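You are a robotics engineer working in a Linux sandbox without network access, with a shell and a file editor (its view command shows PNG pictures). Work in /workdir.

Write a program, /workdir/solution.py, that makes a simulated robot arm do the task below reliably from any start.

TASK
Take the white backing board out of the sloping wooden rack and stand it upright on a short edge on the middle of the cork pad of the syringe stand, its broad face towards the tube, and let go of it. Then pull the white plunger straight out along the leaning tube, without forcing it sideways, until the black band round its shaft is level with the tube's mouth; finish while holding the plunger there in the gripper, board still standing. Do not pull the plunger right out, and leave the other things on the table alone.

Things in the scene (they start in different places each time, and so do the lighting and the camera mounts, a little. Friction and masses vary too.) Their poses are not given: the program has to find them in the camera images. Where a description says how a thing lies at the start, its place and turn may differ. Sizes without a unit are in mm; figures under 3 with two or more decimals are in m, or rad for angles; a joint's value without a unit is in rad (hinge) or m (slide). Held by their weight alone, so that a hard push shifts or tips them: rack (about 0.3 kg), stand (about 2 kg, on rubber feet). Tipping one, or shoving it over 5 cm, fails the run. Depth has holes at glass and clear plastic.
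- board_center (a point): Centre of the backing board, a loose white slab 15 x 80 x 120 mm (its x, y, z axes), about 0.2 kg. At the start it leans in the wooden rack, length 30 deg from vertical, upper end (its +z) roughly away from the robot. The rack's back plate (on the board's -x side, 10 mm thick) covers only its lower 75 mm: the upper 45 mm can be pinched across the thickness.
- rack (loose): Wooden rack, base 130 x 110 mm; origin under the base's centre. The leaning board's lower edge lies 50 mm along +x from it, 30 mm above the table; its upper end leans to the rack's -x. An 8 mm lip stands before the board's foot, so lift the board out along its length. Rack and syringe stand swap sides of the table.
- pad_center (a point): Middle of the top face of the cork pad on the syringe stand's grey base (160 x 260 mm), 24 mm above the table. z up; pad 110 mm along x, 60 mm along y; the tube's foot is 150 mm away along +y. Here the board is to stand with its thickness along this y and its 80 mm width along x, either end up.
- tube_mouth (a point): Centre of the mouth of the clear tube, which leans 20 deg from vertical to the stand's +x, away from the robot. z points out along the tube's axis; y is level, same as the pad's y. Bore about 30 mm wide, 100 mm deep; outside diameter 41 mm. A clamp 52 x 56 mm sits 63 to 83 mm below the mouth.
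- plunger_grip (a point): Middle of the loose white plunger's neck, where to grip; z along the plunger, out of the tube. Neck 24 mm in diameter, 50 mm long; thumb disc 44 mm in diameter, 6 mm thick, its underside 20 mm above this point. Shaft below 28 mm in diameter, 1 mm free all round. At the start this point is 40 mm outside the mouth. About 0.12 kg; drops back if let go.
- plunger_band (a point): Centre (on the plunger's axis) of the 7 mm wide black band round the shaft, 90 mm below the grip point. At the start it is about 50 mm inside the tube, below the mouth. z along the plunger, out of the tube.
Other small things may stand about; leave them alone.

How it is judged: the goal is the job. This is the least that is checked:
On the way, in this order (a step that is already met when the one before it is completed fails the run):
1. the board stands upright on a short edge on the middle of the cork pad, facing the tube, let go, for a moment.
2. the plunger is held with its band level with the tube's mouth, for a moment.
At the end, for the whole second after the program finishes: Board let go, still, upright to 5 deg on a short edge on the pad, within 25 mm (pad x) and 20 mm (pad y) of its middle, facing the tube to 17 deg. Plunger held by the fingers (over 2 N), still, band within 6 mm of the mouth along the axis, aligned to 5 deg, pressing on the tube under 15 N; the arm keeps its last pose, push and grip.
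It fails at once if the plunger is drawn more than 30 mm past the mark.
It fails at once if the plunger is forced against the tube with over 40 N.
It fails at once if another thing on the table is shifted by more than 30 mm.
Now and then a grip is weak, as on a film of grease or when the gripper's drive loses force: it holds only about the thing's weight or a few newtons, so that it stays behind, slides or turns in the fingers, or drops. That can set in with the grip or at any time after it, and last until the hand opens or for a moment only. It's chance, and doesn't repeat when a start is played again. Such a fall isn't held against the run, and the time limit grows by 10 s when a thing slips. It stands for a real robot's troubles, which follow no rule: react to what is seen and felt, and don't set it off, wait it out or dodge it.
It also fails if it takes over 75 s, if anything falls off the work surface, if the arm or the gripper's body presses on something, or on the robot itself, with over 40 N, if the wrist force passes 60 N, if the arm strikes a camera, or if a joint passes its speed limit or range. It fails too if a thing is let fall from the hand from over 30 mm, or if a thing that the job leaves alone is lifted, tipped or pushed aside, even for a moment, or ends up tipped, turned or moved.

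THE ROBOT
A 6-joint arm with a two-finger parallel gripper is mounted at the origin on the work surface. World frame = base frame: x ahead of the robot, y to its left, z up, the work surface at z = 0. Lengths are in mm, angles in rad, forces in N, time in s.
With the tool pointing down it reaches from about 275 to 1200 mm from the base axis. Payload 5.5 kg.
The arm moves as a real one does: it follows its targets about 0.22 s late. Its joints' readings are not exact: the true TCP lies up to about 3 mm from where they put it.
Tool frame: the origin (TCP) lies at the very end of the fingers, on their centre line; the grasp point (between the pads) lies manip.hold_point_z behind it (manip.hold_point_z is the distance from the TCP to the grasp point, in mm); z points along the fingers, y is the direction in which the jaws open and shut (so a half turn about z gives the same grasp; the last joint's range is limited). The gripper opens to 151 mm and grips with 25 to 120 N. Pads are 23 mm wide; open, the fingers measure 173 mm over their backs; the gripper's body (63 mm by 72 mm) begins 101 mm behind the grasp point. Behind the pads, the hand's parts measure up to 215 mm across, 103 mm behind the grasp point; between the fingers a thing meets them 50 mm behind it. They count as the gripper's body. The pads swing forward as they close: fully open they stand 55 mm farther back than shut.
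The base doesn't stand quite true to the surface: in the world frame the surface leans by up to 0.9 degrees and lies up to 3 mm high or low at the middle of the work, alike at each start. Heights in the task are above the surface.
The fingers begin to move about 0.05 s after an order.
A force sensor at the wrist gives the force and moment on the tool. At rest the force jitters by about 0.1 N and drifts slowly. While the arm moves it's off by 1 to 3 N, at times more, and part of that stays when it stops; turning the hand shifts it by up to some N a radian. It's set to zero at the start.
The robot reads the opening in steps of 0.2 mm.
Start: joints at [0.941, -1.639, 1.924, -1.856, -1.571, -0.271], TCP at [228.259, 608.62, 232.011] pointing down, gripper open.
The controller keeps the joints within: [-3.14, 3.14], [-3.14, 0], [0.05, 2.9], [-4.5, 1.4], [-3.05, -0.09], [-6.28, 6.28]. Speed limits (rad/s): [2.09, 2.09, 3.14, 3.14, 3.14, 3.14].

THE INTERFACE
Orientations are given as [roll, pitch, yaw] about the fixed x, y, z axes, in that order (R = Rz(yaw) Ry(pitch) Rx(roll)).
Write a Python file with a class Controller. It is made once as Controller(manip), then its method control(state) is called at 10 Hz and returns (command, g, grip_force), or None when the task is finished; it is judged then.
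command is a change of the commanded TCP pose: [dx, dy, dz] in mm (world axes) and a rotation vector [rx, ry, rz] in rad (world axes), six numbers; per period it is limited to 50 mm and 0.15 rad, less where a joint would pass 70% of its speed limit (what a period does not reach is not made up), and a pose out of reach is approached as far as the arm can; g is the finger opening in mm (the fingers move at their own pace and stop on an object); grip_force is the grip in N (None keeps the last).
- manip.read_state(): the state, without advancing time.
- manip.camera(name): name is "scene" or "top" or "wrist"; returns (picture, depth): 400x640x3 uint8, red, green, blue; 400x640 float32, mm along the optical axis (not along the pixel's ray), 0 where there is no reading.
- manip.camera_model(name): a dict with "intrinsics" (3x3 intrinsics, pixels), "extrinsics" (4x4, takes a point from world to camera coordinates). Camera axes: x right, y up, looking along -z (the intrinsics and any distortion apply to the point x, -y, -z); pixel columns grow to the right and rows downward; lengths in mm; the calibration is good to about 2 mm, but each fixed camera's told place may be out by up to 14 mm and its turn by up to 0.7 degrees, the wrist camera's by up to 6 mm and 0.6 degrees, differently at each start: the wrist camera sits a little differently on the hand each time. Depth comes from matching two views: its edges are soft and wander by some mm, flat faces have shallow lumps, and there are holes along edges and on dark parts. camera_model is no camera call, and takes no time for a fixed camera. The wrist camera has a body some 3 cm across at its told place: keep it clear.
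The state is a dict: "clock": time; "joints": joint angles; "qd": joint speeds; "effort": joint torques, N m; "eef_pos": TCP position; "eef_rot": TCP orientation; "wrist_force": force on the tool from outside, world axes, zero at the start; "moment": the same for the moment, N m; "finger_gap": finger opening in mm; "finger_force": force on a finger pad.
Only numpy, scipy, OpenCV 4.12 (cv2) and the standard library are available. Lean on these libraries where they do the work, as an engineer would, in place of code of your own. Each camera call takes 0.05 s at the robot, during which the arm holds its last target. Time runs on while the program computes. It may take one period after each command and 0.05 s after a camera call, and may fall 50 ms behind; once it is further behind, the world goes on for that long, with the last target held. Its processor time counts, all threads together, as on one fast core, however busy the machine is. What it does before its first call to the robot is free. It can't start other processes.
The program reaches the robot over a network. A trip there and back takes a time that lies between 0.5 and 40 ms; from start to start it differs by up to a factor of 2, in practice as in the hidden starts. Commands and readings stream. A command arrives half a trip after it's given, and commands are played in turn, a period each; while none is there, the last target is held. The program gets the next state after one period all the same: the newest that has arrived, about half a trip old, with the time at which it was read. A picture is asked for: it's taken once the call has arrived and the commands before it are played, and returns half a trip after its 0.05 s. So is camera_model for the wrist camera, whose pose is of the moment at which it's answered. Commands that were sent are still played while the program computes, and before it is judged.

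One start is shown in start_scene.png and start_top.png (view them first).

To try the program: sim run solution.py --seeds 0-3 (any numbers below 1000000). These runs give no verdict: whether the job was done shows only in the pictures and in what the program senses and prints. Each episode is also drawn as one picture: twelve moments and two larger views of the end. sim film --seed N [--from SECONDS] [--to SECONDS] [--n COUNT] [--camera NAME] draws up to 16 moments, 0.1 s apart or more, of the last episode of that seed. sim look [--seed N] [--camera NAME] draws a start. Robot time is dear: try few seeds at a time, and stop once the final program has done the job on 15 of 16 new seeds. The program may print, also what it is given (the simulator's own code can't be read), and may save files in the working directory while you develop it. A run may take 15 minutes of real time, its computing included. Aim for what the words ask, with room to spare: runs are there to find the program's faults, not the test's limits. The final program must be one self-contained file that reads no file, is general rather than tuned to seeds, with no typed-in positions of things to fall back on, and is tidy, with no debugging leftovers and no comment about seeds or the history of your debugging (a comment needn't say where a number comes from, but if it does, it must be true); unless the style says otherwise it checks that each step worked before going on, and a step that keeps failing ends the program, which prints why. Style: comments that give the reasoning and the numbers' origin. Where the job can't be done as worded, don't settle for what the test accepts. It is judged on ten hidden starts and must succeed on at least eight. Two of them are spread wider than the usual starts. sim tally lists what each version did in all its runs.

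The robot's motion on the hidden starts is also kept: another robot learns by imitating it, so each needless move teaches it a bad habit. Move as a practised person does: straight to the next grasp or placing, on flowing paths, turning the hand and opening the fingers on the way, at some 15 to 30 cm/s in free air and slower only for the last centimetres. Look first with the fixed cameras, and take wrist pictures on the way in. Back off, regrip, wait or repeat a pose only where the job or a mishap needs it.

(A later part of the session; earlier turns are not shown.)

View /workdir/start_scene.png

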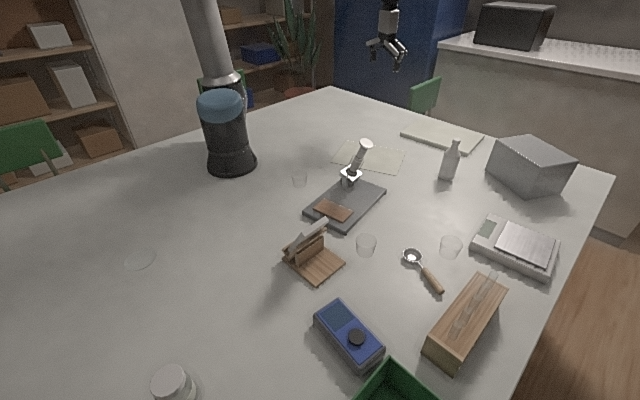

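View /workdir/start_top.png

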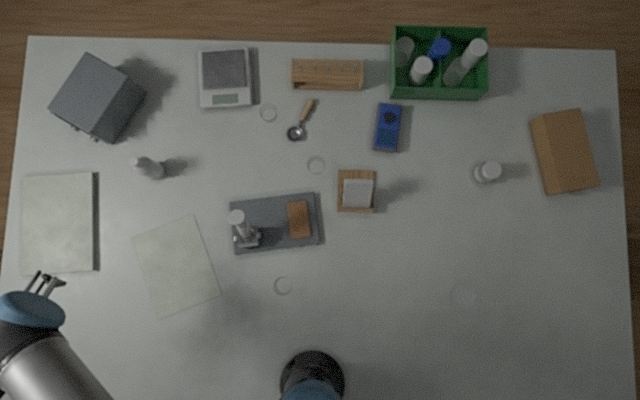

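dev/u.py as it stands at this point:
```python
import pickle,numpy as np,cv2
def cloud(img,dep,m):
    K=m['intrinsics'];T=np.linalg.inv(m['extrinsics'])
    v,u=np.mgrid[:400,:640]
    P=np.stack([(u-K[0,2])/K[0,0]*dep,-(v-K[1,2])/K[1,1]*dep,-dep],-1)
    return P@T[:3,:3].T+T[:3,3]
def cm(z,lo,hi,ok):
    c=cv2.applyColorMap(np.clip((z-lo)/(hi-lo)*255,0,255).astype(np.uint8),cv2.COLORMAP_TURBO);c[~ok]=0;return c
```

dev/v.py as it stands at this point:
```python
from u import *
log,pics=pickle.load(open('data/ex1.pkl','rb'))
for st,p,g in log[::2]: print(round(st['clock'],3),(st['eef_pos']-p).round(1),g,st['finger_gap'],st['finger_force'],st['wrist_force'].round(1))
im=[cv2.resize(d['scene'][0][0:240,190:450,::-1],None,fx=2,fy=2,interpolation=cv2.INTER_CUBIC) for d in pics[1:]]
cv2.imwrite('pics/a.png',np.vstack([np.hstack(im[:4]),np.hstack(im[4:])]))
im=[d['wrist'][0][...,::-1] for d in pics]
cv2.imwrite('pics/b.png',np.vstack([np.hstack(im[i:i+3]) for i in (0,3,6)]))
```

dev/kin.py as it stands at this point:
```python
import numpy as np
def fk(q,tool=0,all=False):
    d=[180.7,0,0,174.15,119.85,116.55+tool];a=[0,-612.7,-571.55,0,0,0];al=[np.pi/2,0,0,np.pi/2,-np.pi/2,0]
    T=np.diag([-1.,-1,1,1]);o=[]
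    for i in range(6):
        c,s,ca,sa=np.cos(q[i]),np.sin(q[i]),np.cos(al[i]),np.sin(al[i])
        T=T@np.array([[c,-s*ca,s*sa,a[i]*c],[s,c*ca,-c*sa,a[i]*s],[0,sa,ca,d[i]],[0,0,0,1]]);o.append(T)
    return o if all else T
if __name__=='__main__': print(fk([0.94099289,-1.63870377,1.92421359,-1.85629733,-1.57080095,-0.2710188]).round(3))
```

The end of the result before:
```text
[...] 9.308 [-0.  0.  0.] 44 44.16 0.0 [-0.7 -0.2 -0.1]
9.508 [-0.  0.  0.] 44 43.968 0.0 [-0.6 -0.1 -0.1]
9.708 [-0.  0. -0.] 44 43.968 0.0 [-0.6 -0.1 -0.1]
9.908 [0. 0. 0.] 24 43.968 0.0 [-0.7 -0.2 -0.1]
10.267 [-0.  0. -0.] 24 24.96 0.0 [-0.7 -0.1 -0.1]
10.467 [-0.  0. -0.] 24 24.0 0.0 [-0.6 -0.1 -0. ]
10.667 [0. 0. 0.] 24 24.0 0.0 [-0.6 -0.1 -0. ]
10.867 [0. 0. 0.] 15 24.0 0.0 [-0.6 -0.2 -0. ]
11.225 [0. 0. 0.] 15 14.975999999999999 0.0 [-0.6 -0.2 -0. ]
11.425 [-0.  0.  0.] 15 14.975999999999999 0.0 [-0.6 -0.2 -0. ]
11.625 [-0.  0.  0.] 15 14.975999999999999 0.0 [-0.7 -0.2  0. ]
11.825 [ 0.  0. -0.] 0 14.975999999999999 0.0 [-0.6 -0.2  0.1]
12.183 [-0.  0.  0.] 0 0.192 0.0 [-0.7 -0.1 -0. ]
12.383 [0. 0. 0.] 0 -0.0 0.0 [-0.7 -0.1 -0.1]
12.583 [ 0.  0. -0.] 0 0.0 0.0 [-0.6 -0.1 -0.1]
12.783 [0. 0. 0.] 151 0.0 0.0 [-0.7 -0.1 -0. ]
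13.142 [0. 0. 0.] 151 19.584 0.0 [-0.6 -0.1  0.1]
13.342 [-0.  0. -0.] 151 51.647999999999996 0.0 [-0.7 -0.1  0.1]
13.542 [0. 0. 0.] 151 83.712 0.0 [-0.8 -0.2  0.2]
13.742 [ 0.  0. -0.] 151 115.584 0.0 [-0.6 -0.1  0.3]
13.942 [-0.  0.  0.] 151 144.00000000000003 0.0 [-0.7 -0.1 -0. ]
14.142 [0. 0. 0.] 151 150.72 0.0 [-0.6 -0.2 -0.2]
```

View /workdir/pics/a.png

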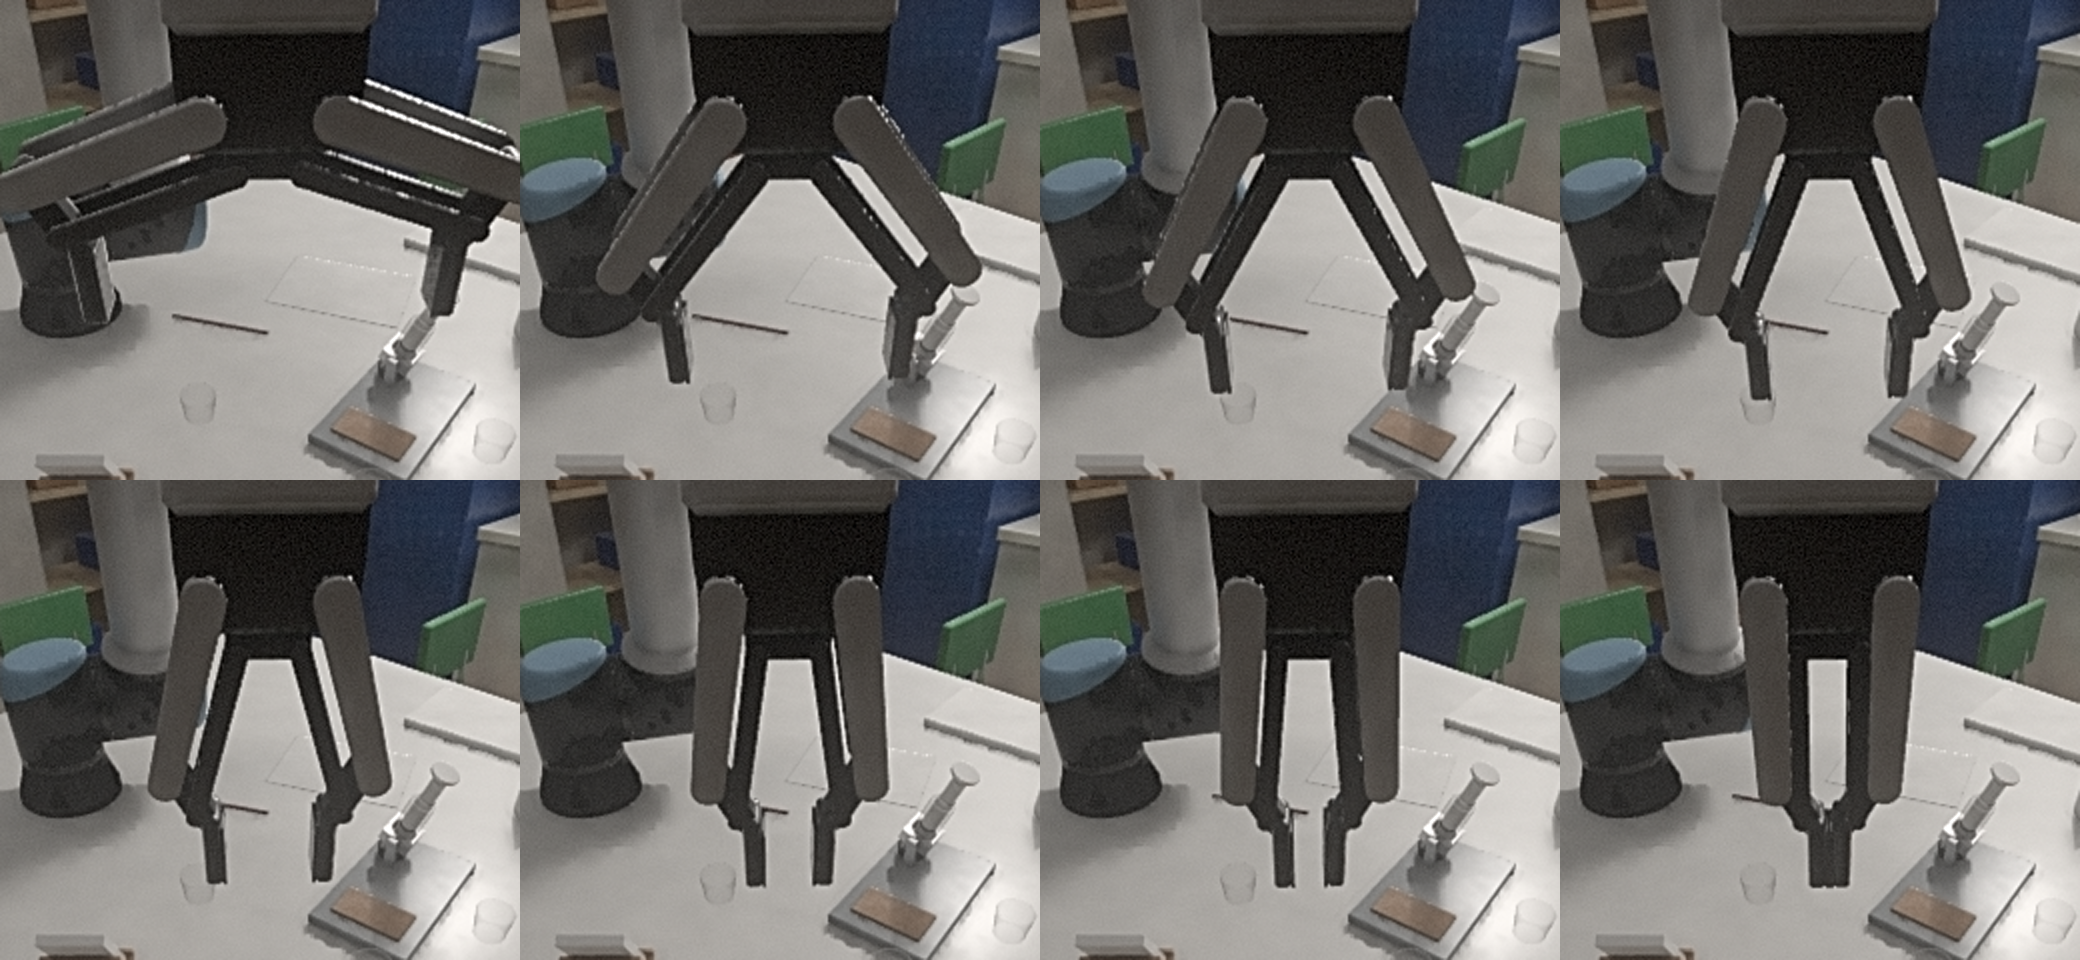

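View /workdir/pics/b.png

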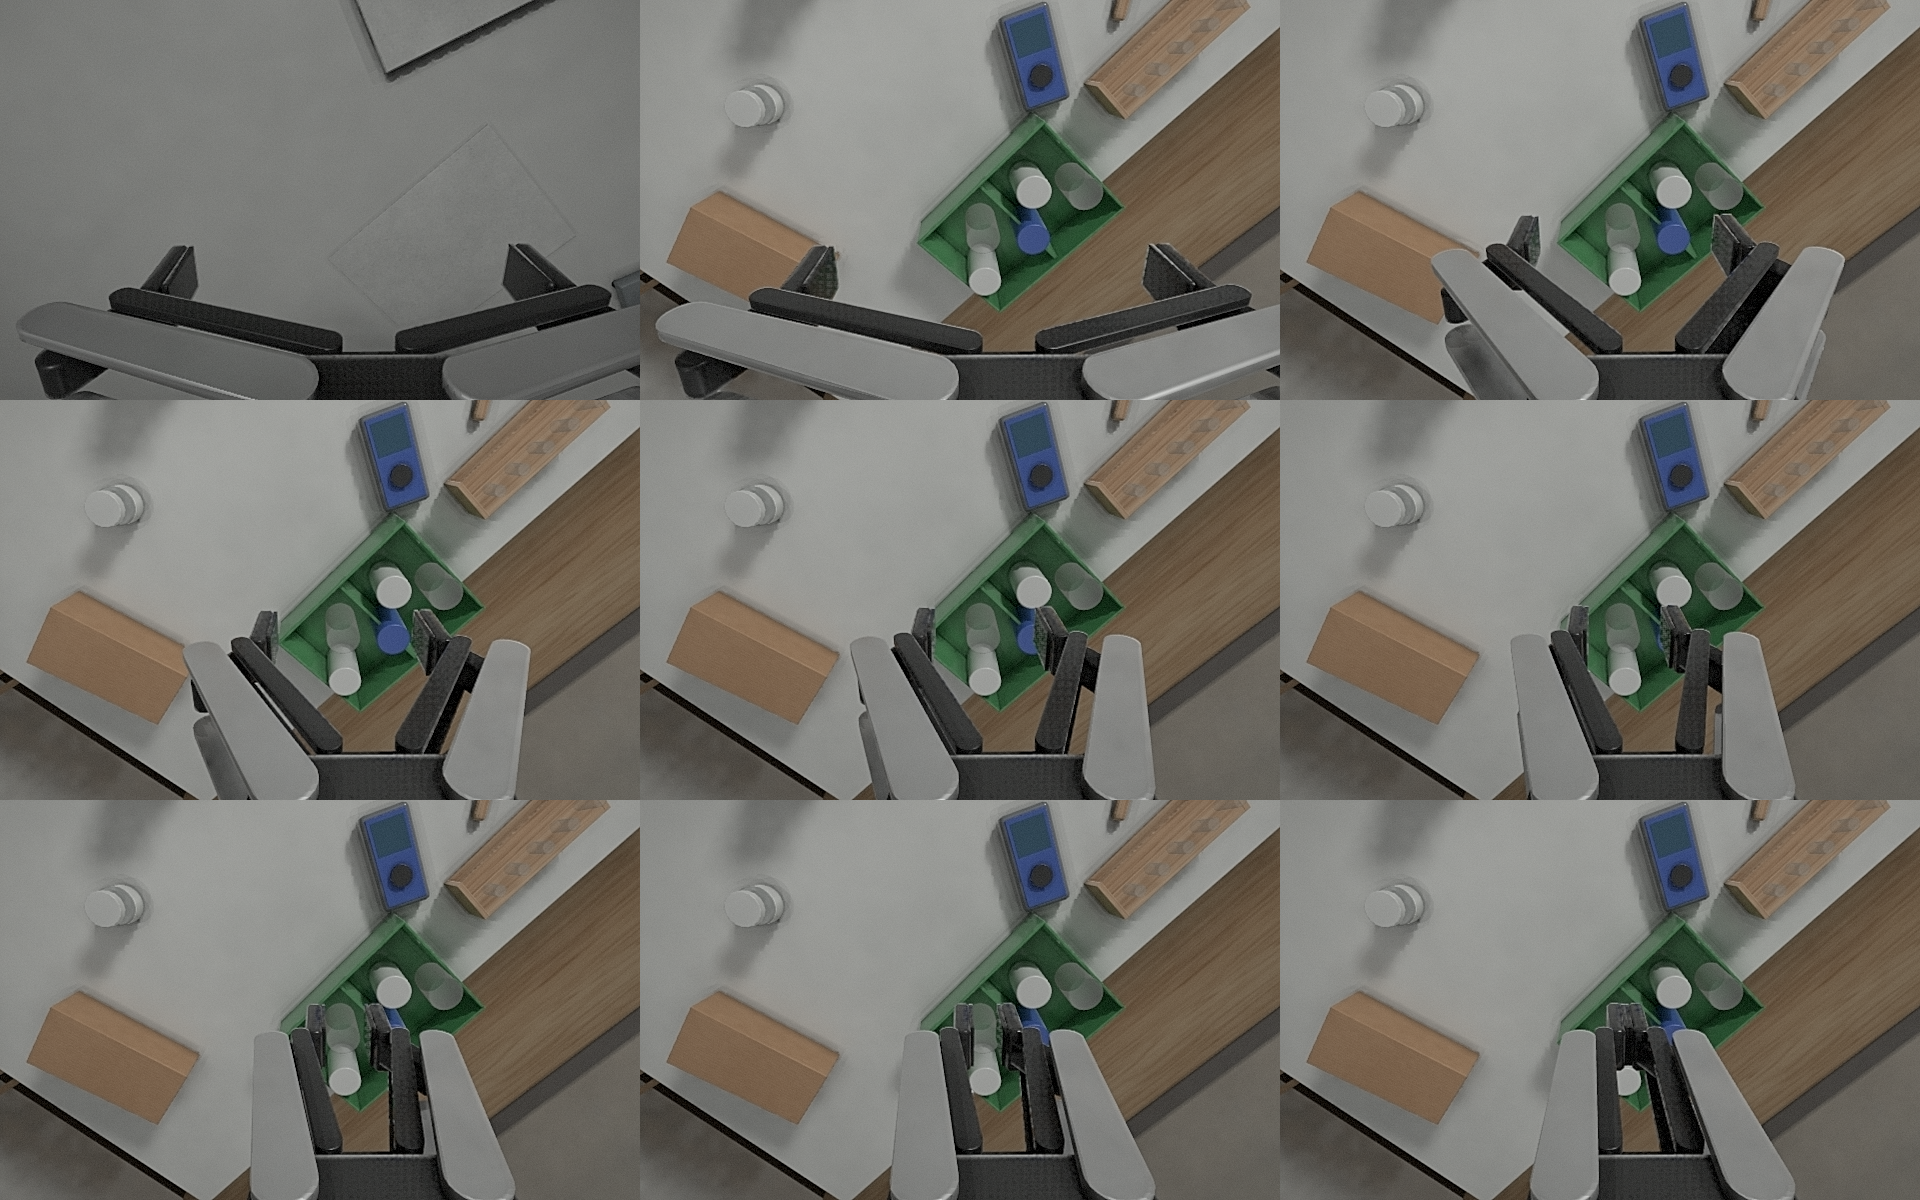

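```bash
cd /workdir; cat > dev/v.py <<'E'
from u import *
from scipy.spatial.transform import Rotation as R
log,pics=pickle.load(open('data/ex1.pkl','rb'))
o=[]
for k in (6,8):
  for X in (-11.5,):
    d=pics[k];st=d['state'];Rt=R.from_euler('xyz',st['eef_rot']).as_matrix();m=d['scene'][2]
    z,y=np.mgrid[-125:15:1/7,-50:50:1/7]
    P=np.stack([0*y+X,y,z],-1)@Rt.T+st['eef_pos'];C=P@m['extrinsics'][:3,:3].T+m['extrinsics'][:3,3];K=m['intrinsics']
    im=cv2.remap(d['scene'][0][...,::-1].copy(),(K[0,2]+K[0,0]*C[...,0]/-C[...,2]).astype('f4'),(K[1,2]-K[0,0]*C[...,1]/-C[...,2]).astype('f4'),cv2.INTER_CUBIC)
    im=((im/255)**.5*255).astype('u1'); im[::70]=(0,0,255); im[:,::70]=(0,0,255); o.append(im)
cv2.imwrite('pics/a.png',np.hstack(o))
o=[]
for k in (1,4,6,7):
    d=pics[k];st=d['state'];Rt=R.from_euler('xyz',st['eef_rot']).as_matrix()
    P=(cloud(*d['wrist'])-st['eef_pos'])@Rt; ok=(d['wrist'][1]>0)&(P[...,2]<30);Q=P[ok]
    im=np.zeros((600,900,3),'u1'); c=cm(Q[:,0][None],-15,30,np.ones((1,len(Q)),bool))[0]
    u=((Q[:,1]+112.5)*4).astype(int);v=((20-Q[:,2])*4).astype(int);g=(u>=0)&(u<900)&(v>=0)&(v<600);im[v[g],u[g]]=c[g]
    im[::40]=80;im[:,10::40]=80;im[:,450]=200;im[80]=200;o.append(im)
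cv2.imwrite('pics/b.png',np.vstack([np.hstack(o[:2]),np.hstack(o[2:])]))
E
python3 dev/v.py
```

View /workdir/pics/a.png

View /workdir/pics/b.png

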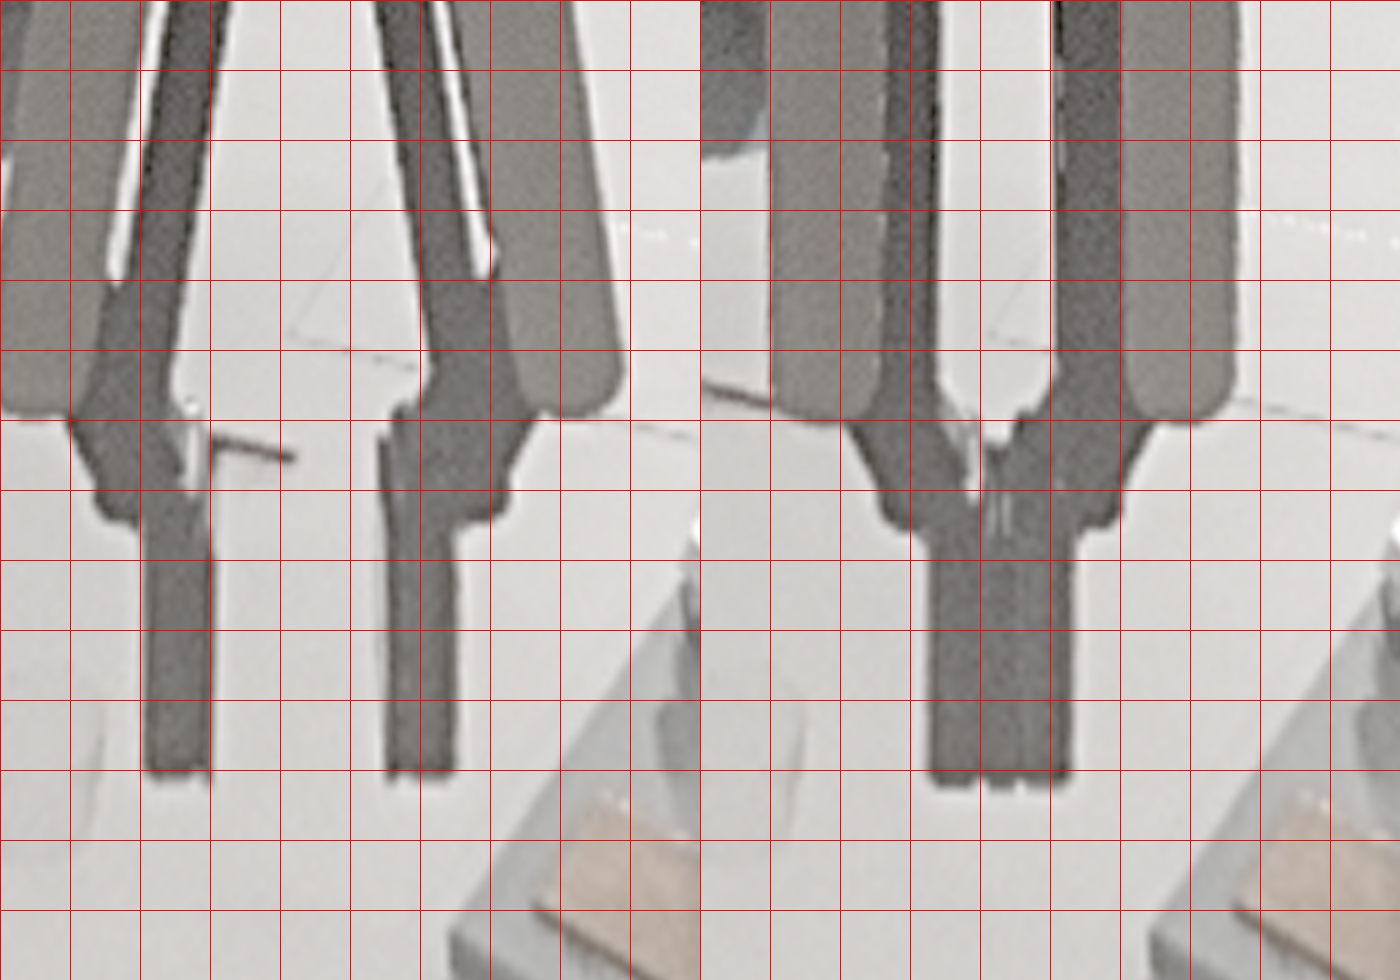

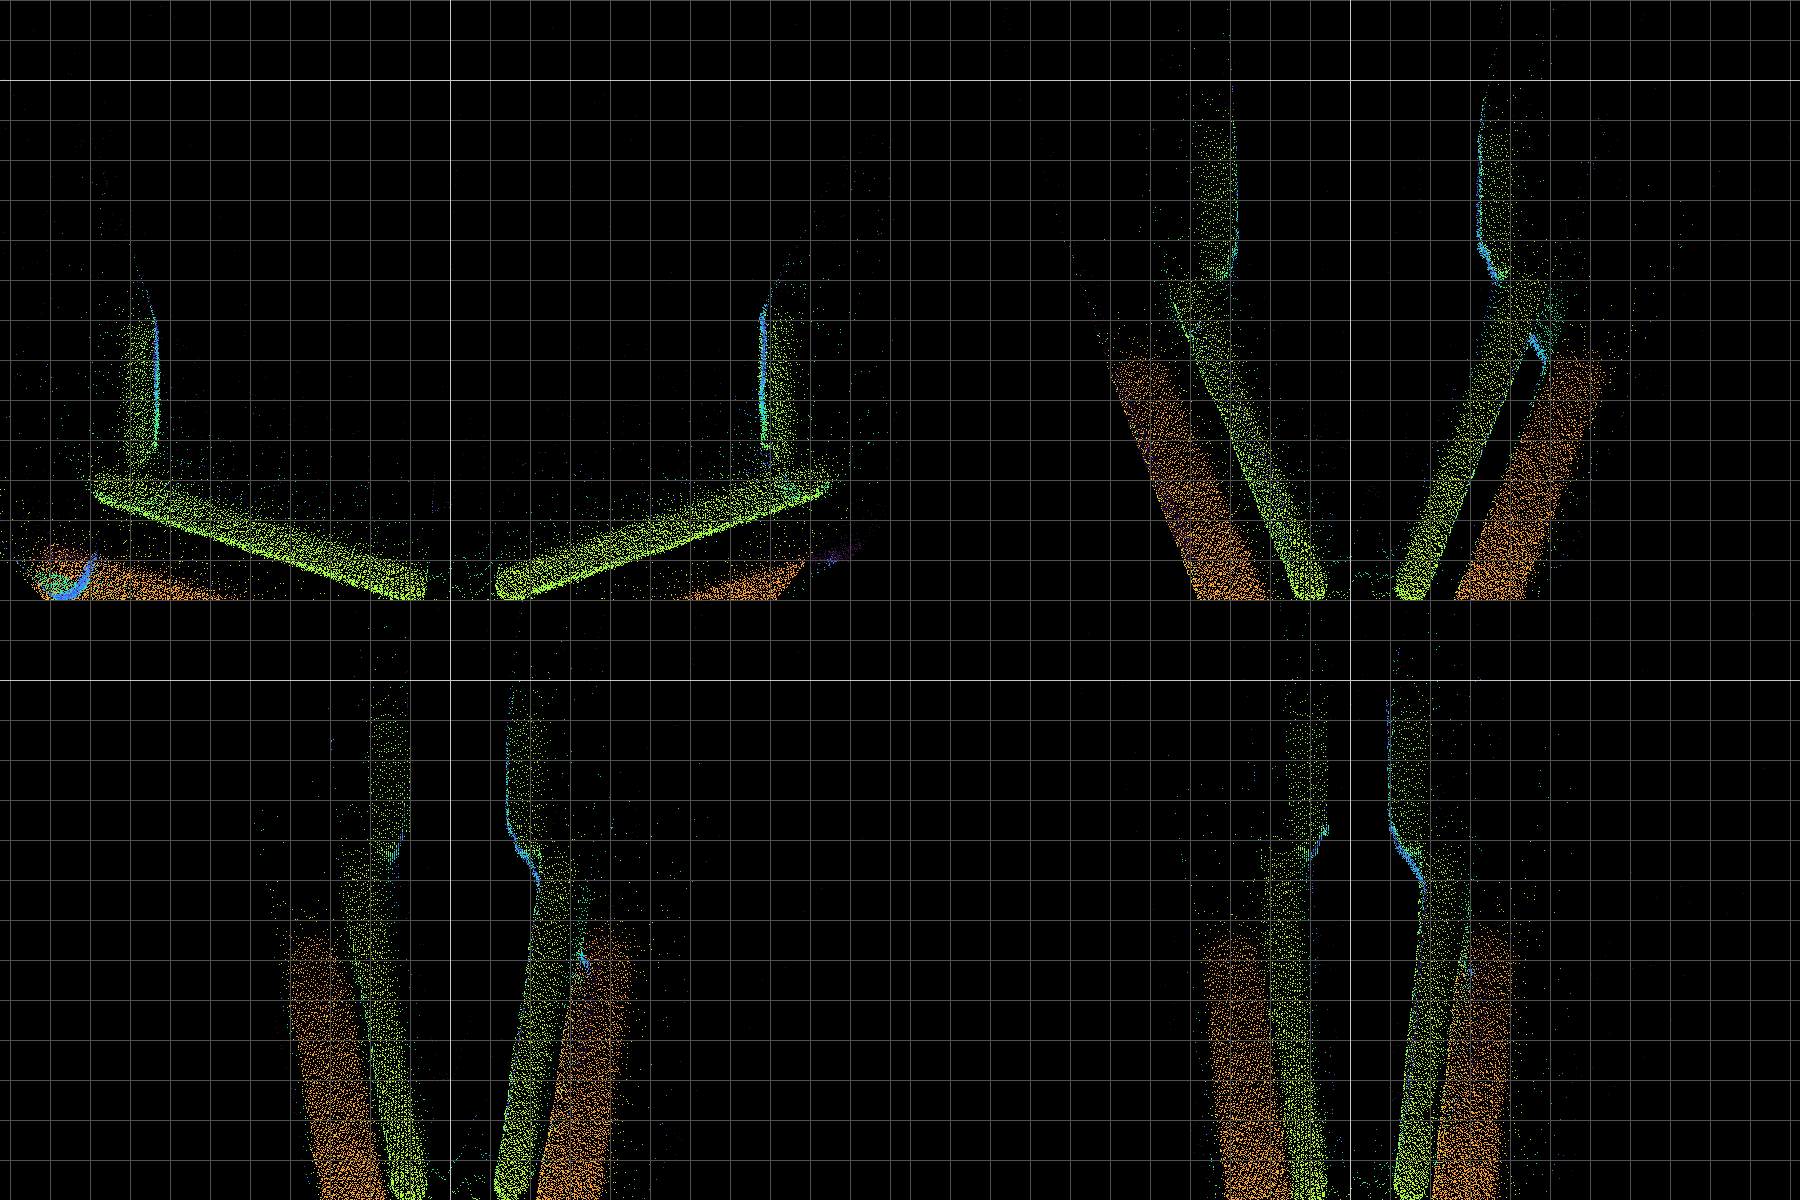

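```bash
cd /workdir; cat > dev/p0.py <<'E'
from u import *
from scipy import ndimage as ni
def level(P,ok):
    Q=P[ok][::7];Q=Q[(abs(Q[:,2])<35)]
    A=np.c_[Q[:,:2],np.ones(len(Q))];k=np.ones(len(Q),bool)
    for t in (12,8,5,4,4):
        c=np.linalg.lstsq(A[k],Q[k,2],rcond=None)[0];k=abs(Q[:,2]-A@c)<t
    return P[...,2]-P[...,:2]@c[:2]-c[2]
for i in range(10):
    d=pickle.load(open(f'data/s{i}.pkl','rb'));img,dep,m=d['top'];P=cloud(*d['top']);ok=dep>0;h=level(P,ok)
    hsv=cv2.cvtColor(cv2.blur(img,(3,3)),cv2.COLOR_RGB2HSV)
    l,n=ni.label(ok&(hsv[...,1]>80)&(hsv[...,0]<25)&(h>15)&(h<33))
    for j in range(1,n+1):
        k=l==j
        if k.sum()>200: print(i,'pad',np.round(np.hstack(cv2.minAreaRect(P[k][:,:2].astype('f4')))),np.median(h[k]).round(1),np.median(hsv[k],0))
    l,n=ni.label(ok&(h>65)&(h<260))
    for j in range(1,n+1):
        k=l==j
        if k.sum()>40 and abs(P[k][:,1].mean())<600 and 200<P[k][:,0].mean()<800:
            t=k&(h>np.percentile(h[k],97)-15); print('   ',k.sum(),P[t].mean(0).round(),np.percentile(h[k],97).round(),np.median(hsv[k],0))
E
python3 dev/p0.py
```

```text
0 pad [ 693. -679.  240.   15.    8.] 24.2 [ 14. 109. 101.]
0 pad [643.  99. 104.  56.   6.] 23.5 [ 15.  106.5  85. ]
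    406 [688. 526. 145.] 150.0 [ 30.   9. 102.]
    265 [635. 249. 193.] 197.0 [ 30.   8. 133.]
    141 [578. 237.  76.] 80.0 [20.  6. 92.]
    251 [ 546. -513.   88.] 82.0 [ 30.   9. 116.]
    646 [ 464. -275.  139.] 136.0 [ 23.   8. 130.]
1 pad [ 699. -680.  231.   10.   11.] 24.2 [ 15. 105.  90.]
1 pad [576. 230.  59. 103.  75.] 24.0 [ 14. 107. 102.]
    270 [626. 371. 198.] 197.0 [ 30.   3. 136.]
    665 [ 623. -260.  142.] 136.0 [16.  5. 97.]
    420 [584. 589. 149.] 148.0 [30.  4. 95.]
    106 [568. 385.  79.] 80.0 [100.    6.   99.5]
    246 [ 565. -512.   95.] 86.0 [ 30.   2. 114.]
2 pad [ 676. -661.  234.   21.   16.] 24.0 [ 15. 106.  85.]
2 pad [ 505. -356.   58.  107.   86.] 24.7 [ 15. 113. 105.]
    609 [631. 125. 122.] 136.0 [42. 19. 80.]
    245 [ 599. -503.   71.] 83.0 [ 41.  17. 117.]
    355 [555. 515. 139.] 151.0 [42. 17. 96.]
    233 [ 524. -205.  184.] 195.0 [ 45.  15. 132.]
    117 [ 465. -204.   67.] 79.0 [60.  9. 87.]
3 pad [ 673. -683.  232.   10.   10.] 24.6 [ 15. 101.  88.]
3 pad [643. 127. 105.  56.  14.] 24.4 [ 15. 109.  98.]
    231 [619. 274. 176.] 199.0 [ 30.   7. 134.]
    557 [ 613. -104.  116.] 136.0 [23. 15. 85.]
    339 [614. 535. 123.] 148.0 [30. 11. 98.]
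    237 [ 574. -505.   69.] 83.0 [ 30.   6. 118.]
    123 [560. 261.  57.] 81.0 [ 10.   7. 103.]
4 pad [ 689. -692.  230.   11.   12.] 23.7 [ 16.  101.   82.5]
4 pad [627. 104.  58. 106.  82.] 24.2 [ 14. 108.  87.]
    250 [658. 256. 190.] 196.0 [ 35.  13. 132.]
    372 [640. 524. 142.] 150.0 [35.  15.  96.5]
    142 [600. 257.  73.] 79.0 [60.  5. 87.]
    618 [ 498. -243.  141.] 135.0 [ 34.  15. 113.]
5 pad [ 680. -681.  234.   14.   11.] 23.8 [ 17. 105.  93.]
5 pad [ 463. -302.   57.  108.   74.] 24.6 [ 15. 109. 100.]
    233 [ 567. -544.   81.] 84.0 [ 45.   4. 115.]
    354 [567. 531. 135.] 149.0 [40.  8. 89.]
    245 [ 518. -156.  187.] 194.0 [ 60.   4. 126.]
    120 [ 462. -142.   72.] 78.0 [80. 10. 81.]
    593 [423. 188. 126.] 135.0 [40. 10. 78.]
6 pad [ 690. -683.  231.   10.   11.] 23.8 [ 17.  102.5  83. ]
6 pad [ 568. -244.  104.   57.    9.] 24.3 [ 14. 106.  85.]
    242 [ 651. -545.   83.] 84.0 [ 15.   4. 116.]
    361 [565. 562. 136.] 149.0 [ 30.   8. 100.]
    592 [566. 175. 125.] 134.0 [ 16.   4. 138.]
    266 [549. -92. 191.] 198.0 [ 20.   4. 130.]
    117 [ 492. -106.   72.] 79.0 [90.  5. 91.]
7 pad [ 684. -689.  231.   10.   12.] 23.6 [ 16. 108.  93.]
7 pad [614.  37.  60. 106.  87.] 24.1 [ 17. 105. 109.]
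    244 [639. 190. 196.] 196.0 [ 34.5  18.  130. ]
    372 [606. 564. 145.] 148.0 [33.  26.  99.5]
    137 [582. 190.  78.] 79.0 [60. 14. 97.]
    235 [ 576. -521.   92.] 83.0 [ 33.  19. 120.]
    600 [ 553. -158.  139.] 134.0 [ 33.  21. 114.]
8 pad [ 691. -684.  231.   11.   10.] 24.2 [16. 95. 77.]
8 pad [ 562. -184.   97.   50.   13.] 24.3 [16. 95. 93.]
    362 [605. 471. 137.] 148.0 [ 23.  10. 115.]
    257 [538. -30. 195.] 197.0 [ 30.   6. 112.]
    595 [540. 185. 129.] 135.0 [ 20.   9. 135.]
    246 [ 526. -528.   92.] 83.0 [ 23.   6. 120.]
    107 [482. -44.  77.] 80.0 [60.  3. 97.]
9 pad [ 485. -356.   61.  108.   80.] 24.3 [ 15. 112. 100.]
    542 [660. 243. 130.] 135.0 [ 21.  12. 125.]
    323 [622. 532. 140.] 147.0 [24. 12. 89.]
    234 [ 547. -496.   88.] 84.0 [ 24.  11. 114.]
    281 [ 522. -205.  197.] 196.0 [ 25.   9. 118.]
    131 [ 467. -196.   80.] 80.0 [23.  9. 83.]
```

```bash
cd /workdir; cat > dev/ik.py <<'E'
from kin import *
from scipy.optimize import least_squares
from scipy.spatial.transform import Rotation as R
TL=282.45
Z=R.from_euler('z',90,degrees=True).as_matrix()
def tool(q):
    T=fk(q,TL);return T[:3,3],T[:3,:3]@Z.T
q0=np.array([0.94099289,-1.63870377,1.92421359,-1.85629733,-1.57080095,-0.2710188])
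def ik(p,M,q):
    r=least_squares(lambda q:np.r_[(tool(q)[0]-p)/300,R.from_matrix(tool(q)[1]@M.T).as_rotvec()],q,method='lm');return r.x,r.cost
if __name__=='__main__':
  print(tool(q0),R.from_euler('xyz',[np.pi,0,1.212]).as_matrix())
  for x,y,yaw in((450,-30,0),(510,-30,13),(510,-200,-10),(510,-200,15),(620,250,10),(600,370,-15),(480,200,-15),(720,-350,0)):
    S=R.from_euler('z',yaw,degrees=True).as_matrix();a=S@[.342,0,.94];xt=S@[.94,0,-.342];Y=S[:,1]
    G=np.array([x,y,172.]);pad=G-150*Y;pad[2]=120
    qp,_=ik(pad,S@np.diag([1,-1,-1]),np.array([np.arctan2(y-150,x)-.3,-1.5,2,-2,-1.57,0]))
    print((x,y,yaw),qp.round(2))
    th=np.radians(72)
    for ph in (-90,-70,-50,-30,0,30,50,70,90):
        f=np.radians(ph);e=-np.cos(f)*xt+np.sin(f)*Y;z=-(np.sin(th)*e+np.cos(th)*a);xx=a-z*(a@z);xx/=np.linalg.norm(xx);M=np.c_[xx,np.cross(z,xx),z]
        q=qp;w=R.from_matrix(M@tool(qp)[1].T).as_rotvec()
        for t in np.linspace(.2,1,5): q,c=ik(pad+(G-pad)*t,R.from_rotvec(w*t).as_matrix()@tool(qp)[1],q)
        F=fk(q,0,True)
        print('   ',ph,q.round(2),'%.0e'%c,'rot %.2f tilt %.0f'%(np.linalg.norm(w),np.degrees(np.arccos(-z[2]))),[F[i][:3,3].round() for i in(2,3,4)])
E
cd dev; python3 ik.py
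```

```text
(array([228.37149422, 609.02143257, 232.01162343]), array([[ 3.51136519e-01,  9.36324274e-01, -1.45675582e-06],
       [ 9.36324273e-01, -3.51136519e-01, -9.84823640e-06],
       [-9.73266296e-06,  2.09407961e-06, -1.00000000e+00]])) [[ 3.51147464e-01  9.36320169e-01  1.14666150e-16]
 [ 9.36320169e-01 -3.51147464e-01 -4.30031618e-17]
 [ 0.00000000e+00  1.22464680e-16 -1.00000000e+00]]
(450, -30, 0) [-0.75 -1.87  2.32 -2.02 -1.57 -0.75]
    -90 [-0.97 -1.33  2.05 -1.05 -1.1  -2.62] 1e-31 rot 1.76 tilt 73 [array([ 327., -476.,  401.]), array([ 470., -377.,  401.]), array([ 492., -409.,  288.])]
    -70 [-1.14 -1.57  2.24 -1.18 -0.98 -2.49] 2e-31 rot 1.49 tilt 66 [array([ 188., -407.,  437.]), array([ 346., -334.,  437.]), array([ 370., -387.,  332.])]
    -50 [-1.32 -1.88  2.44 -1.26 -0.88 -2.34] 1e-31 rot 1.24 tilt 60 [array([  75., -289.,  463.]), array([ 243., -246.,  463.]), array([ 263., -321.,  371.])]
    -30 [-1.53 -2.32  2.6  -1.18 -0.81 -2.21] 7e-32 rot 1.04 tilt 55 [array([   5., -133.,  474.]), array([ 179., -125.,  474.]), array([ 183., -220.,  400.])]
    0 [-1.83 -3.12  2.61 -0.75 -0.76 -1.97] 4e-03 rot 0.91 tilt 52 [array([ 29., 110., 472.]), array([197.,  66., 472.]), array([168., -44., 434.])]
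    30 [-0.08 -2.11  2.88 -3.23 -2.    0.12] 3e-31 rot 1.04 tilt 55 [array([ 94.,  -8., 307.]), array([108., 166., 307.]), array([183., 160., 400.])]
    50 [ 0.29 -1.76  2.71 -2.96 -2.55  0.74] 1e-31 rot 1.24 tilt 60 [array([209.,  63., 319.]), array([159., 230., 319.]), array([263., 261., 371.])]
    70 [ 0.36 -1.63  2.46 -2.09 -2.71  1.55] 5e-32 rot 1.49 tilt 66 [array([325., 123., 369.]), array([264., 286., 369.]), array([370., 327., 332.])]
    90 [ 0.32 -1.41  2.18 -1.4  -2.62  2.22] 2e-32 rot 1.76 tilt 73 [array([481., 162., 385.]), array([426., 327., 385.]), array([492., 349., 288.])]
(510, -30, 13) [-0.62 -1.7   2.19 -2.06 -1.57 -0.85]
    -90 [-0.79 -1.18  1.83 -0.98 -1.14 -2.64] 7e-32 rot 1.76 tilt 73 [array([ 486., -486.,  401.]), array([ 609., -363.,  401.]), array([ 636., -390.,  288.])]
    -70 [-0.93 -1.39  2.04 -1.15 -1.   -2.5 ] 2e-31 rot 1.49 tilt 66 [array([ 339., -454.,  438.]), array([ 478., -349.,  438.]), array([ 512., -395.,  332.])]
    -50 [-1.07 -1.64  2.26 -1.33 -0.87 -2.32] 6e-32 rot 1.24 tilt 60 [array([ 203., -370.,  462.]), array([ 355., -286.,  462.]), array([ 393., -355.,  371.])]
    -30 [-1.2  -1.97  2.48 -1.5  -0.75 -2.1 ] 2e-31 rot 1.04 tilt 55 [array([  94., -244.,  466.]), array([ 257., -181.,  466.]), array([ 293., -275.,  400.])]
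    0 [-1.33 -2.66  2.75 -1.67 -0.66 -1.55] 1e-31 rot 0.91 tilt 52 [array([  6., -25., 416.]), array([175.,  16., 416.]), array([ 204., -101.,  418.])]
    30 [-0.44 -2.16  2.91 -3.28 -1.53 -0.24] 1e-30 rot 1.04 tilt 55 [array([ 71., -34., 302.]), array([145., 124., 302.]), array([207.,  95., 400.])]
    50 [ 0.13 -1.67  2.76 -3.48 -2.32  0.26] 3e-31 rot 1.24 tilt 60 [array([205.,  28., 284.]), array([181., 200., 284.]), array([262., 211., 371.])]
    70 [ 0.32 -1.53  2.57 -2.9  -2.71  0.9 ] 2e-31 rot 1.49 tilt 66 [array([297.,  98., 299.]), array([243., 263., 299.]), array([352., 299., 332.])]
    90 [ 0.34 -1.44  2.29 -1.79 -2.77  1.87] 3e-31 rot 1.76 tilt 73 [array([432., 153., 359.]), array([374., 317., 359.]), array([466., 349., 288.])]
(510, -200, -10) [-0.92 -1.66  2.15 -2.07 -1.57 -0.75]
    -90 [-1.11 -1.17  1.81 -0.98 -1.07 -2.61] 4e-31 rot 1.76 tilt 73 [array([ 312., -623.,  401.]), array([ 468., -545.,  401.]), array([ 486., -581.,  288.])]
    -70 [-1.24 -1.38  2.04 -1.18 -0.92 -2.44] 6e-32 rot 1.49 tilt 66 [array([ 185., -537.,  436.]), array([ 350., -480.,  436.]), array([ 369., -537.,  332.])]
    -50 [-1.36 -1.65  2.27 -1.41 -0.78 -2.22] 9e-32 rot 1.24 tilt 60 [array([  87., -407.,  456.]), array([ 258., -371.,  456.]), array([ 275., -454.,  371.])]
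    -30 [-1.46 -1.96  2.51 -1.68 -0.68 -1.9 ] 3e-32 rot 1.04 tilt 55 [array([  29., -252.,  451.]), array([ 202., -232.,  451.]), array([ 214., -341.,  400.])]
    0 [-1.41 -2.44  2.81 -2.34 -0.73 -1.05] 6e-33 rot 0.91 tilt 52 [array([ 11., -65., 371.]), array([182., -36., 371.]), array([ 200., -145.,  418.])]
    30 [-0.55 -1.88  2.82 -3.46 -1.77 -0.07] 1e-31 rot 1.04 tilt 55 [array([130., -79., 303.]), array([221.,  70., 303.]), array([280.,  33., 400.])]
    50 [-0.15 -1.58  2.66 -3.38 -2.4   0.38] 1e-31 rot 1.24 tilt 60 [array([262., -40., 291.]), array([288., 132., 291.]), array([376., 119., 371.])]
    70 [-0.02 -1.48  2.46 -2.7  -2.72  1.05] 4e-31 rot 1.49 tilt 66 [array([372.,  -7., 315.]), array([375., 167., 315.]), array([493., 165., 332.])]
    90 [-0.01 -1.36  2.16 -1.65 -2.74  1.97] 2e-31 rot 1.76 tilt 73 [array([526.,  -7., 367.]), array([528., 168., 367.]), array([617., 166., 288.])]
(510, -200, 15) [-0.83 -1.57  2.07 -2.07 -1.57 -1.09]
    -90 [-0.91 -1.03  1.59 -0.87 -1.3  -2.69] 5e-31 rot 1.76 tilt 73 [array([ 489., -633.,  402.]), array([ 627., -527.,  402.]), array([ 649., -556.,  288.])]
    -70 [-1.05 -1.2   1.78 -1.04 -1.13 -2.58] 5e-32 rot 1.49 tilt 66 [array([ 348., -606.,  440.]), array([ 499., -519.,  440.]), array([ 525., -565.,  332.])]
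    -50 [-1.18 -1.41  2.   -1.24 -0.98 -2.44] 3e-31 rot 1.24 tilt 60 [array([ 216., -528.,  467.]), array([ 377., -462.,  467.]), array([ 405., -529.,  371.])]
    -30 [-1.31 -1.66  2.24 -1.46 -0.84 -2.25] 1e-31 rot 1.04 tilt 55 [array([ 109., -408.,  477.]), array([ 278., -363.,  477.]), array([ 302., -452.,  400.])]
    0 [-1.46 -2.13  2.6  -1.85 -0.68 -1.81] 6e-31 rot 0.91 tilt 52 [array([  20., -184.,  440.]), array([ 193., -164.,  440.]), array([ 206., -281.,  418.])]
    30 [-1.31 -2.45  2.9  -2.71 -0.84 -0.89] 9e-32 rot 1.04 tilt 55 [array([ 11., -42., 324.]), array([179.,   3., 324.]), array([203., -86., 400.])]
    50 [-0.62 -1.78  2.89 -3.73 -1.67 -0.25] 6e-32 rot 1.24 tilt 60 [array([104., -74., 268.]), array([205.,  67., 268.]), array([254.,  32., 371.])]
    70 [-0.15 -1.42  2.72 -3.8  -2.4   0.14] 3e-31 rot 1.49 tilt 66 [array([244., -38., 236.]), array([270., 135., 236.]), array([341., 124., 332.])]
    90 [ 0.01 -1.32  2.55 -3.24 -2.81  0.74] 3e-32 rot 1.76 tilt 73 [array([345.,   3., 237.]), array([344., 177., 237.]), array([453., 177., 288.])]
(620, 250, 10) [-0.11 -1.56  2.06 -2.07 -1.57 -0.29]
    -90 [-0.4  -1.21  1.88 -1.12 -0.73 -2.43] 1e-31 rot 1.76 tilt 73 [array([ 612., -257.,  396.]), array([679., -96., 396.]), array([ 727., -116.,  288.])]
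    -70 [-0.48 -1.46  2.17 -1.53 -0.59 -2.06] 5e-31 rot 1.49 tilt 66 [array([ 446., -230.,  415.]), array([526., -75., 415.]), array([ 603., -115.,  332.])]
    -50 [-0.5  -1.69  2.45 -2.16 -0.53 -1.47] 3e-31 rot 1.24 tilt 60 [array([ 299., -164.,  393.]), array([383., -12., 393.]), array([486., -69., 371.])]
    -30 [-0.42 -1.79  2.64 -2.9  -0.7  -0.78] 3e-31 rot 1.04 tilt 55 [array([222., -99., 346.]), array([293.,  60., 346.]), array([390.,  17., 400.])]
    0 [ 0.07 -1.71  2.66 -3.42 -1.49 -0.07] 1e-32 rot 0.91 tilt 52 [array([248.,  17., 323.]), array([236., 190., 323.]), array([310., 195., 418.])]
    30 [ 0.53 -1.48  2.44 -3.2  -2.31  0.49] 1e-31 rot 1.04 tilt 55 [array([332., 193., 325.]), array([244., 344., 325.]), array([324., 391., 400.])]
    50 [ 0.64 -1.38  2.23 -2.61 -2.61  1.05] 1e-31 rot 1.24 tilt 60 [array([395., 294., 350.]), array([291., 433., 350.]), array([385., 504., 371.])]
    70 [ 0.65 -1.24  1.94 -1.74 -2.66  1.8 ] 1e-31 rot 1.49 tilt 66 [array([503., 386., 393.]), array([397., 524., 393.]), array([479., 587., 332.])]
    90 [ 0.61 -1.03  1.62 -1.11 -2.53  2.33] 4e-31 rot 1.76 tilt 73 [array([646., 454., 391.]), array([546., 596., 391.]), array([596., 631., 288.])]
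(600, 370, -15) [ 0.09 -1.64  2.14 -2.07 -1.57  0.35]
    -90 [-0.34 -1.49  2.37 -1.9  -0.35 -1.79] 1e-30 rot 1.76 tilt 73 [array([ 388., -138.,  351.]), array([447.,  27., 351.]), array([543.,  -7., 288.])]
    -70 [-0.31 -1.54  2.63 -3.03 -0.45 -0.8 ] 2e-31 rot 1.49 tilt 66 [array([272., -86., 288.]), array([324.,  80., 288.]), array([431.,  46., 332.])]
    -50 [-0.11 -1.58  2.69 -3.54 -0.87 -0.21] 1e-31 rot 1.24 tilt 60 [array([247., -27., 281.]), array([266., 146., 281.]), array([344., 138., 371.])]
    -30 [ 0.25 -1.59  2.63 -3.56 -1.49  0.15] 9e-32 rot 1.04 tilt 55 [array([270.,  70., 302.]), array([227., 239., 302.]), array([293., 256., 400.])]
    0 [ 0.66 -1.47  2.37 -3.12 -2.25  0.68] 6e-33 rot 0.91 tilt 52 [array([328., 256., 344.]), array([221., 393., 344.]), array([296., 451., 418.])]
    30 [ 0.77 -1.32  2.   -2.14 -2.53  1.5 ] 2e-31 rot 1.04 tilt 55 [array([427., 414., 414.]), array([306., 539., 414.]), array([392., 622., 400.])]
    50 [ 0.75 -1.14  1.69 -1.48 -2.47  2.02] 3e-31 rot 1.24 tilt 60 [array([543., 506., 443.]), array([424., 633., 443.]), array([495., 699., 371.])]
    70 [ 0.69 -0.94  1.38 -1.02 -2.32  2.36] 2e-31 rot 1.49 tilt 66 [array([676., 559., 433.]), array([565., 693., 433.]), array([615., 735., 332.])]
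    90 [ 0.61 -0.76  1.12 -0.71 -2.13  2.58] 2e-31 rot 1.76 tilt 73 [array([805., 559., 400.]), array([705., 702., 400.]), array([739., 726., 288.])]
(480, 200, -15) [-0.28 -1.96  2.37 -1.98 -1.57 -0.02]
    -90 [-0.79 -1.64  2.41 -1.24 -0.69 -2.4 ] 6e-32 rot 1.76 tilt 73 [array([ 261., -262.,  395.]), array([ 384., -139.,  395.]), array([ 423., -177.,  288.])]
    -70 [-0.93 -2.05  2.62 -1.37 -0.6  -2.08] 8e-32 rot 1.49 tilt 66 [array([ 120., -160.,  416.]), array([259., -55., 416.]), array([ 311., -124.,  332.])]
    -50 [-1.02 -2.64  2.76 -1.38 -0.55 -1.63] 6e-32 rot 1.24 tilt 60 [array([ 16., -26., 408.]), array([164.,  65., 408.]), array([224., -32., 371.])]
    -30 [-0.66 -2.82  2.9  -2.3  -0.8  -0.54] 4e-32 rot 1.04 tilt 55 [array([ -9.,   7., 328.]), array([ 98., 145., 328.]), array([173.,  86., 400.])]
    0 [ 0.46 -1.86  2.72 -3.2  -2.12  0.5 ] 4e-31 rot 0.91 tilt 52 [array([176.,  87., 335.]), array([ 99., 243., 335.]), array([176., 281., 418.])]
    30 [ 0.69 -1.63  2.39 -2.32 -2.53  1.37] 1e-31 rot 1.04 tilt 55 [array([291., 242., 401.]), array([179., 376., 401.]), array([272., 452., 400.])]
    50 [ 0.68 -1.45  2.12 -1.67 -2.51  1.93] 9e-32 rot 1.24 tilt 60 [array([406., 330., 435.]), array([296., 465., 435.]), array([375., 529., 371.])]
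    70 [ 0.62 -1.25  1.86 -1.24 -2.38  2.3 ] 1e-31 rot 1.49 tilt 66 [array([539., 383., 430.]), array([438., 525., 430.]), array([495., 565., 332.])]
    90 [ 0.52 -1.07  1.66 -0.96 -2.21  2.55] 2e-31 rot 1.76 tilt 73 [array([668., 383., 400.]), array([581., 534., 400.]), array([619., 556., 288.])]
(720, -350, 0) [-0.81 -1.21  1.63 -1.99 -1.57 -0.81]
    -90 [-0.93 -0.72  1.05 -0.67 -1.07 -2.61] 8e-32 rot 1.76 tilt 73 [array([ 599., -802.,  401.]), array([ 738., -698.,  401.]), array([ 762., -729.,  288.])]
    -70 [-1.02 -0.95  1.39 -0.99 -0.88 -2.41] 2e-31 rot 1.49 tilt 66 [array([ 459., -745.,  434.]), array([ 607., -653.,  434.]), array([ 640., -707.,  332.])]
    -50 [-1.09 -1.18  1.72 -1.41 -0.72 -2.11] 2e-32 rot 1.24 tilt 60 [array([ 336., -641.,  449.]), array([ 491., -560.,  449.]), array([ 533., -641.,  371.])]
    -30 [-1.12 -1.38  2.05 -2.   -0.63 -1.65] 3e-31 rot 1.04 tilt 55 [array([ 246., -510.,  428.]), array([ 403., -435.,  428.]), array([ 453., -540.,  400.])]
    0 [-1.04 -1.5   2.38 -3.02 -0.82 -0.81] 3e-31 rot 0.91 tilt 52 [array([ 204., -351.,  353.]), array([ 355., -263.,  353.]), array([ 406., -350.,  418.])]
    30 [-0.71 -1.44  2.46 -3.55 -1.5  -0.26] 4e-31 rot 1.04 tilt 55 [array([ 288., -247.,  302.]), array([ 401., -115.,  302.]), array([ 453., -160.,  400.])]
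    50 [-0.44 -1.3   2.37 -3.61 -2.05 -0.01] 3e-31 rot 1.24 tilt 60 [array([ 398., -188.,  272.]), array([472., -31., 272.]), array([533., -59., 371.])]
    70 [-0.27 -1.15  2.2  -3.44 -2.51  0.29] 2e-31 rot 1.49 tilt 66 [array([ 515., -140.,  245.]), array([561.,  28., 245.]), array([640.,   7., 332.])]
    90 [-0.19 -1.08  2.02 -2.77 -2.84  0.93] 3e-31 rot 1.76 tilt 73 [array([ 615., -119.,  257.]), array([648.,  52., 257.]), array([762.,  29., 288.])]
```

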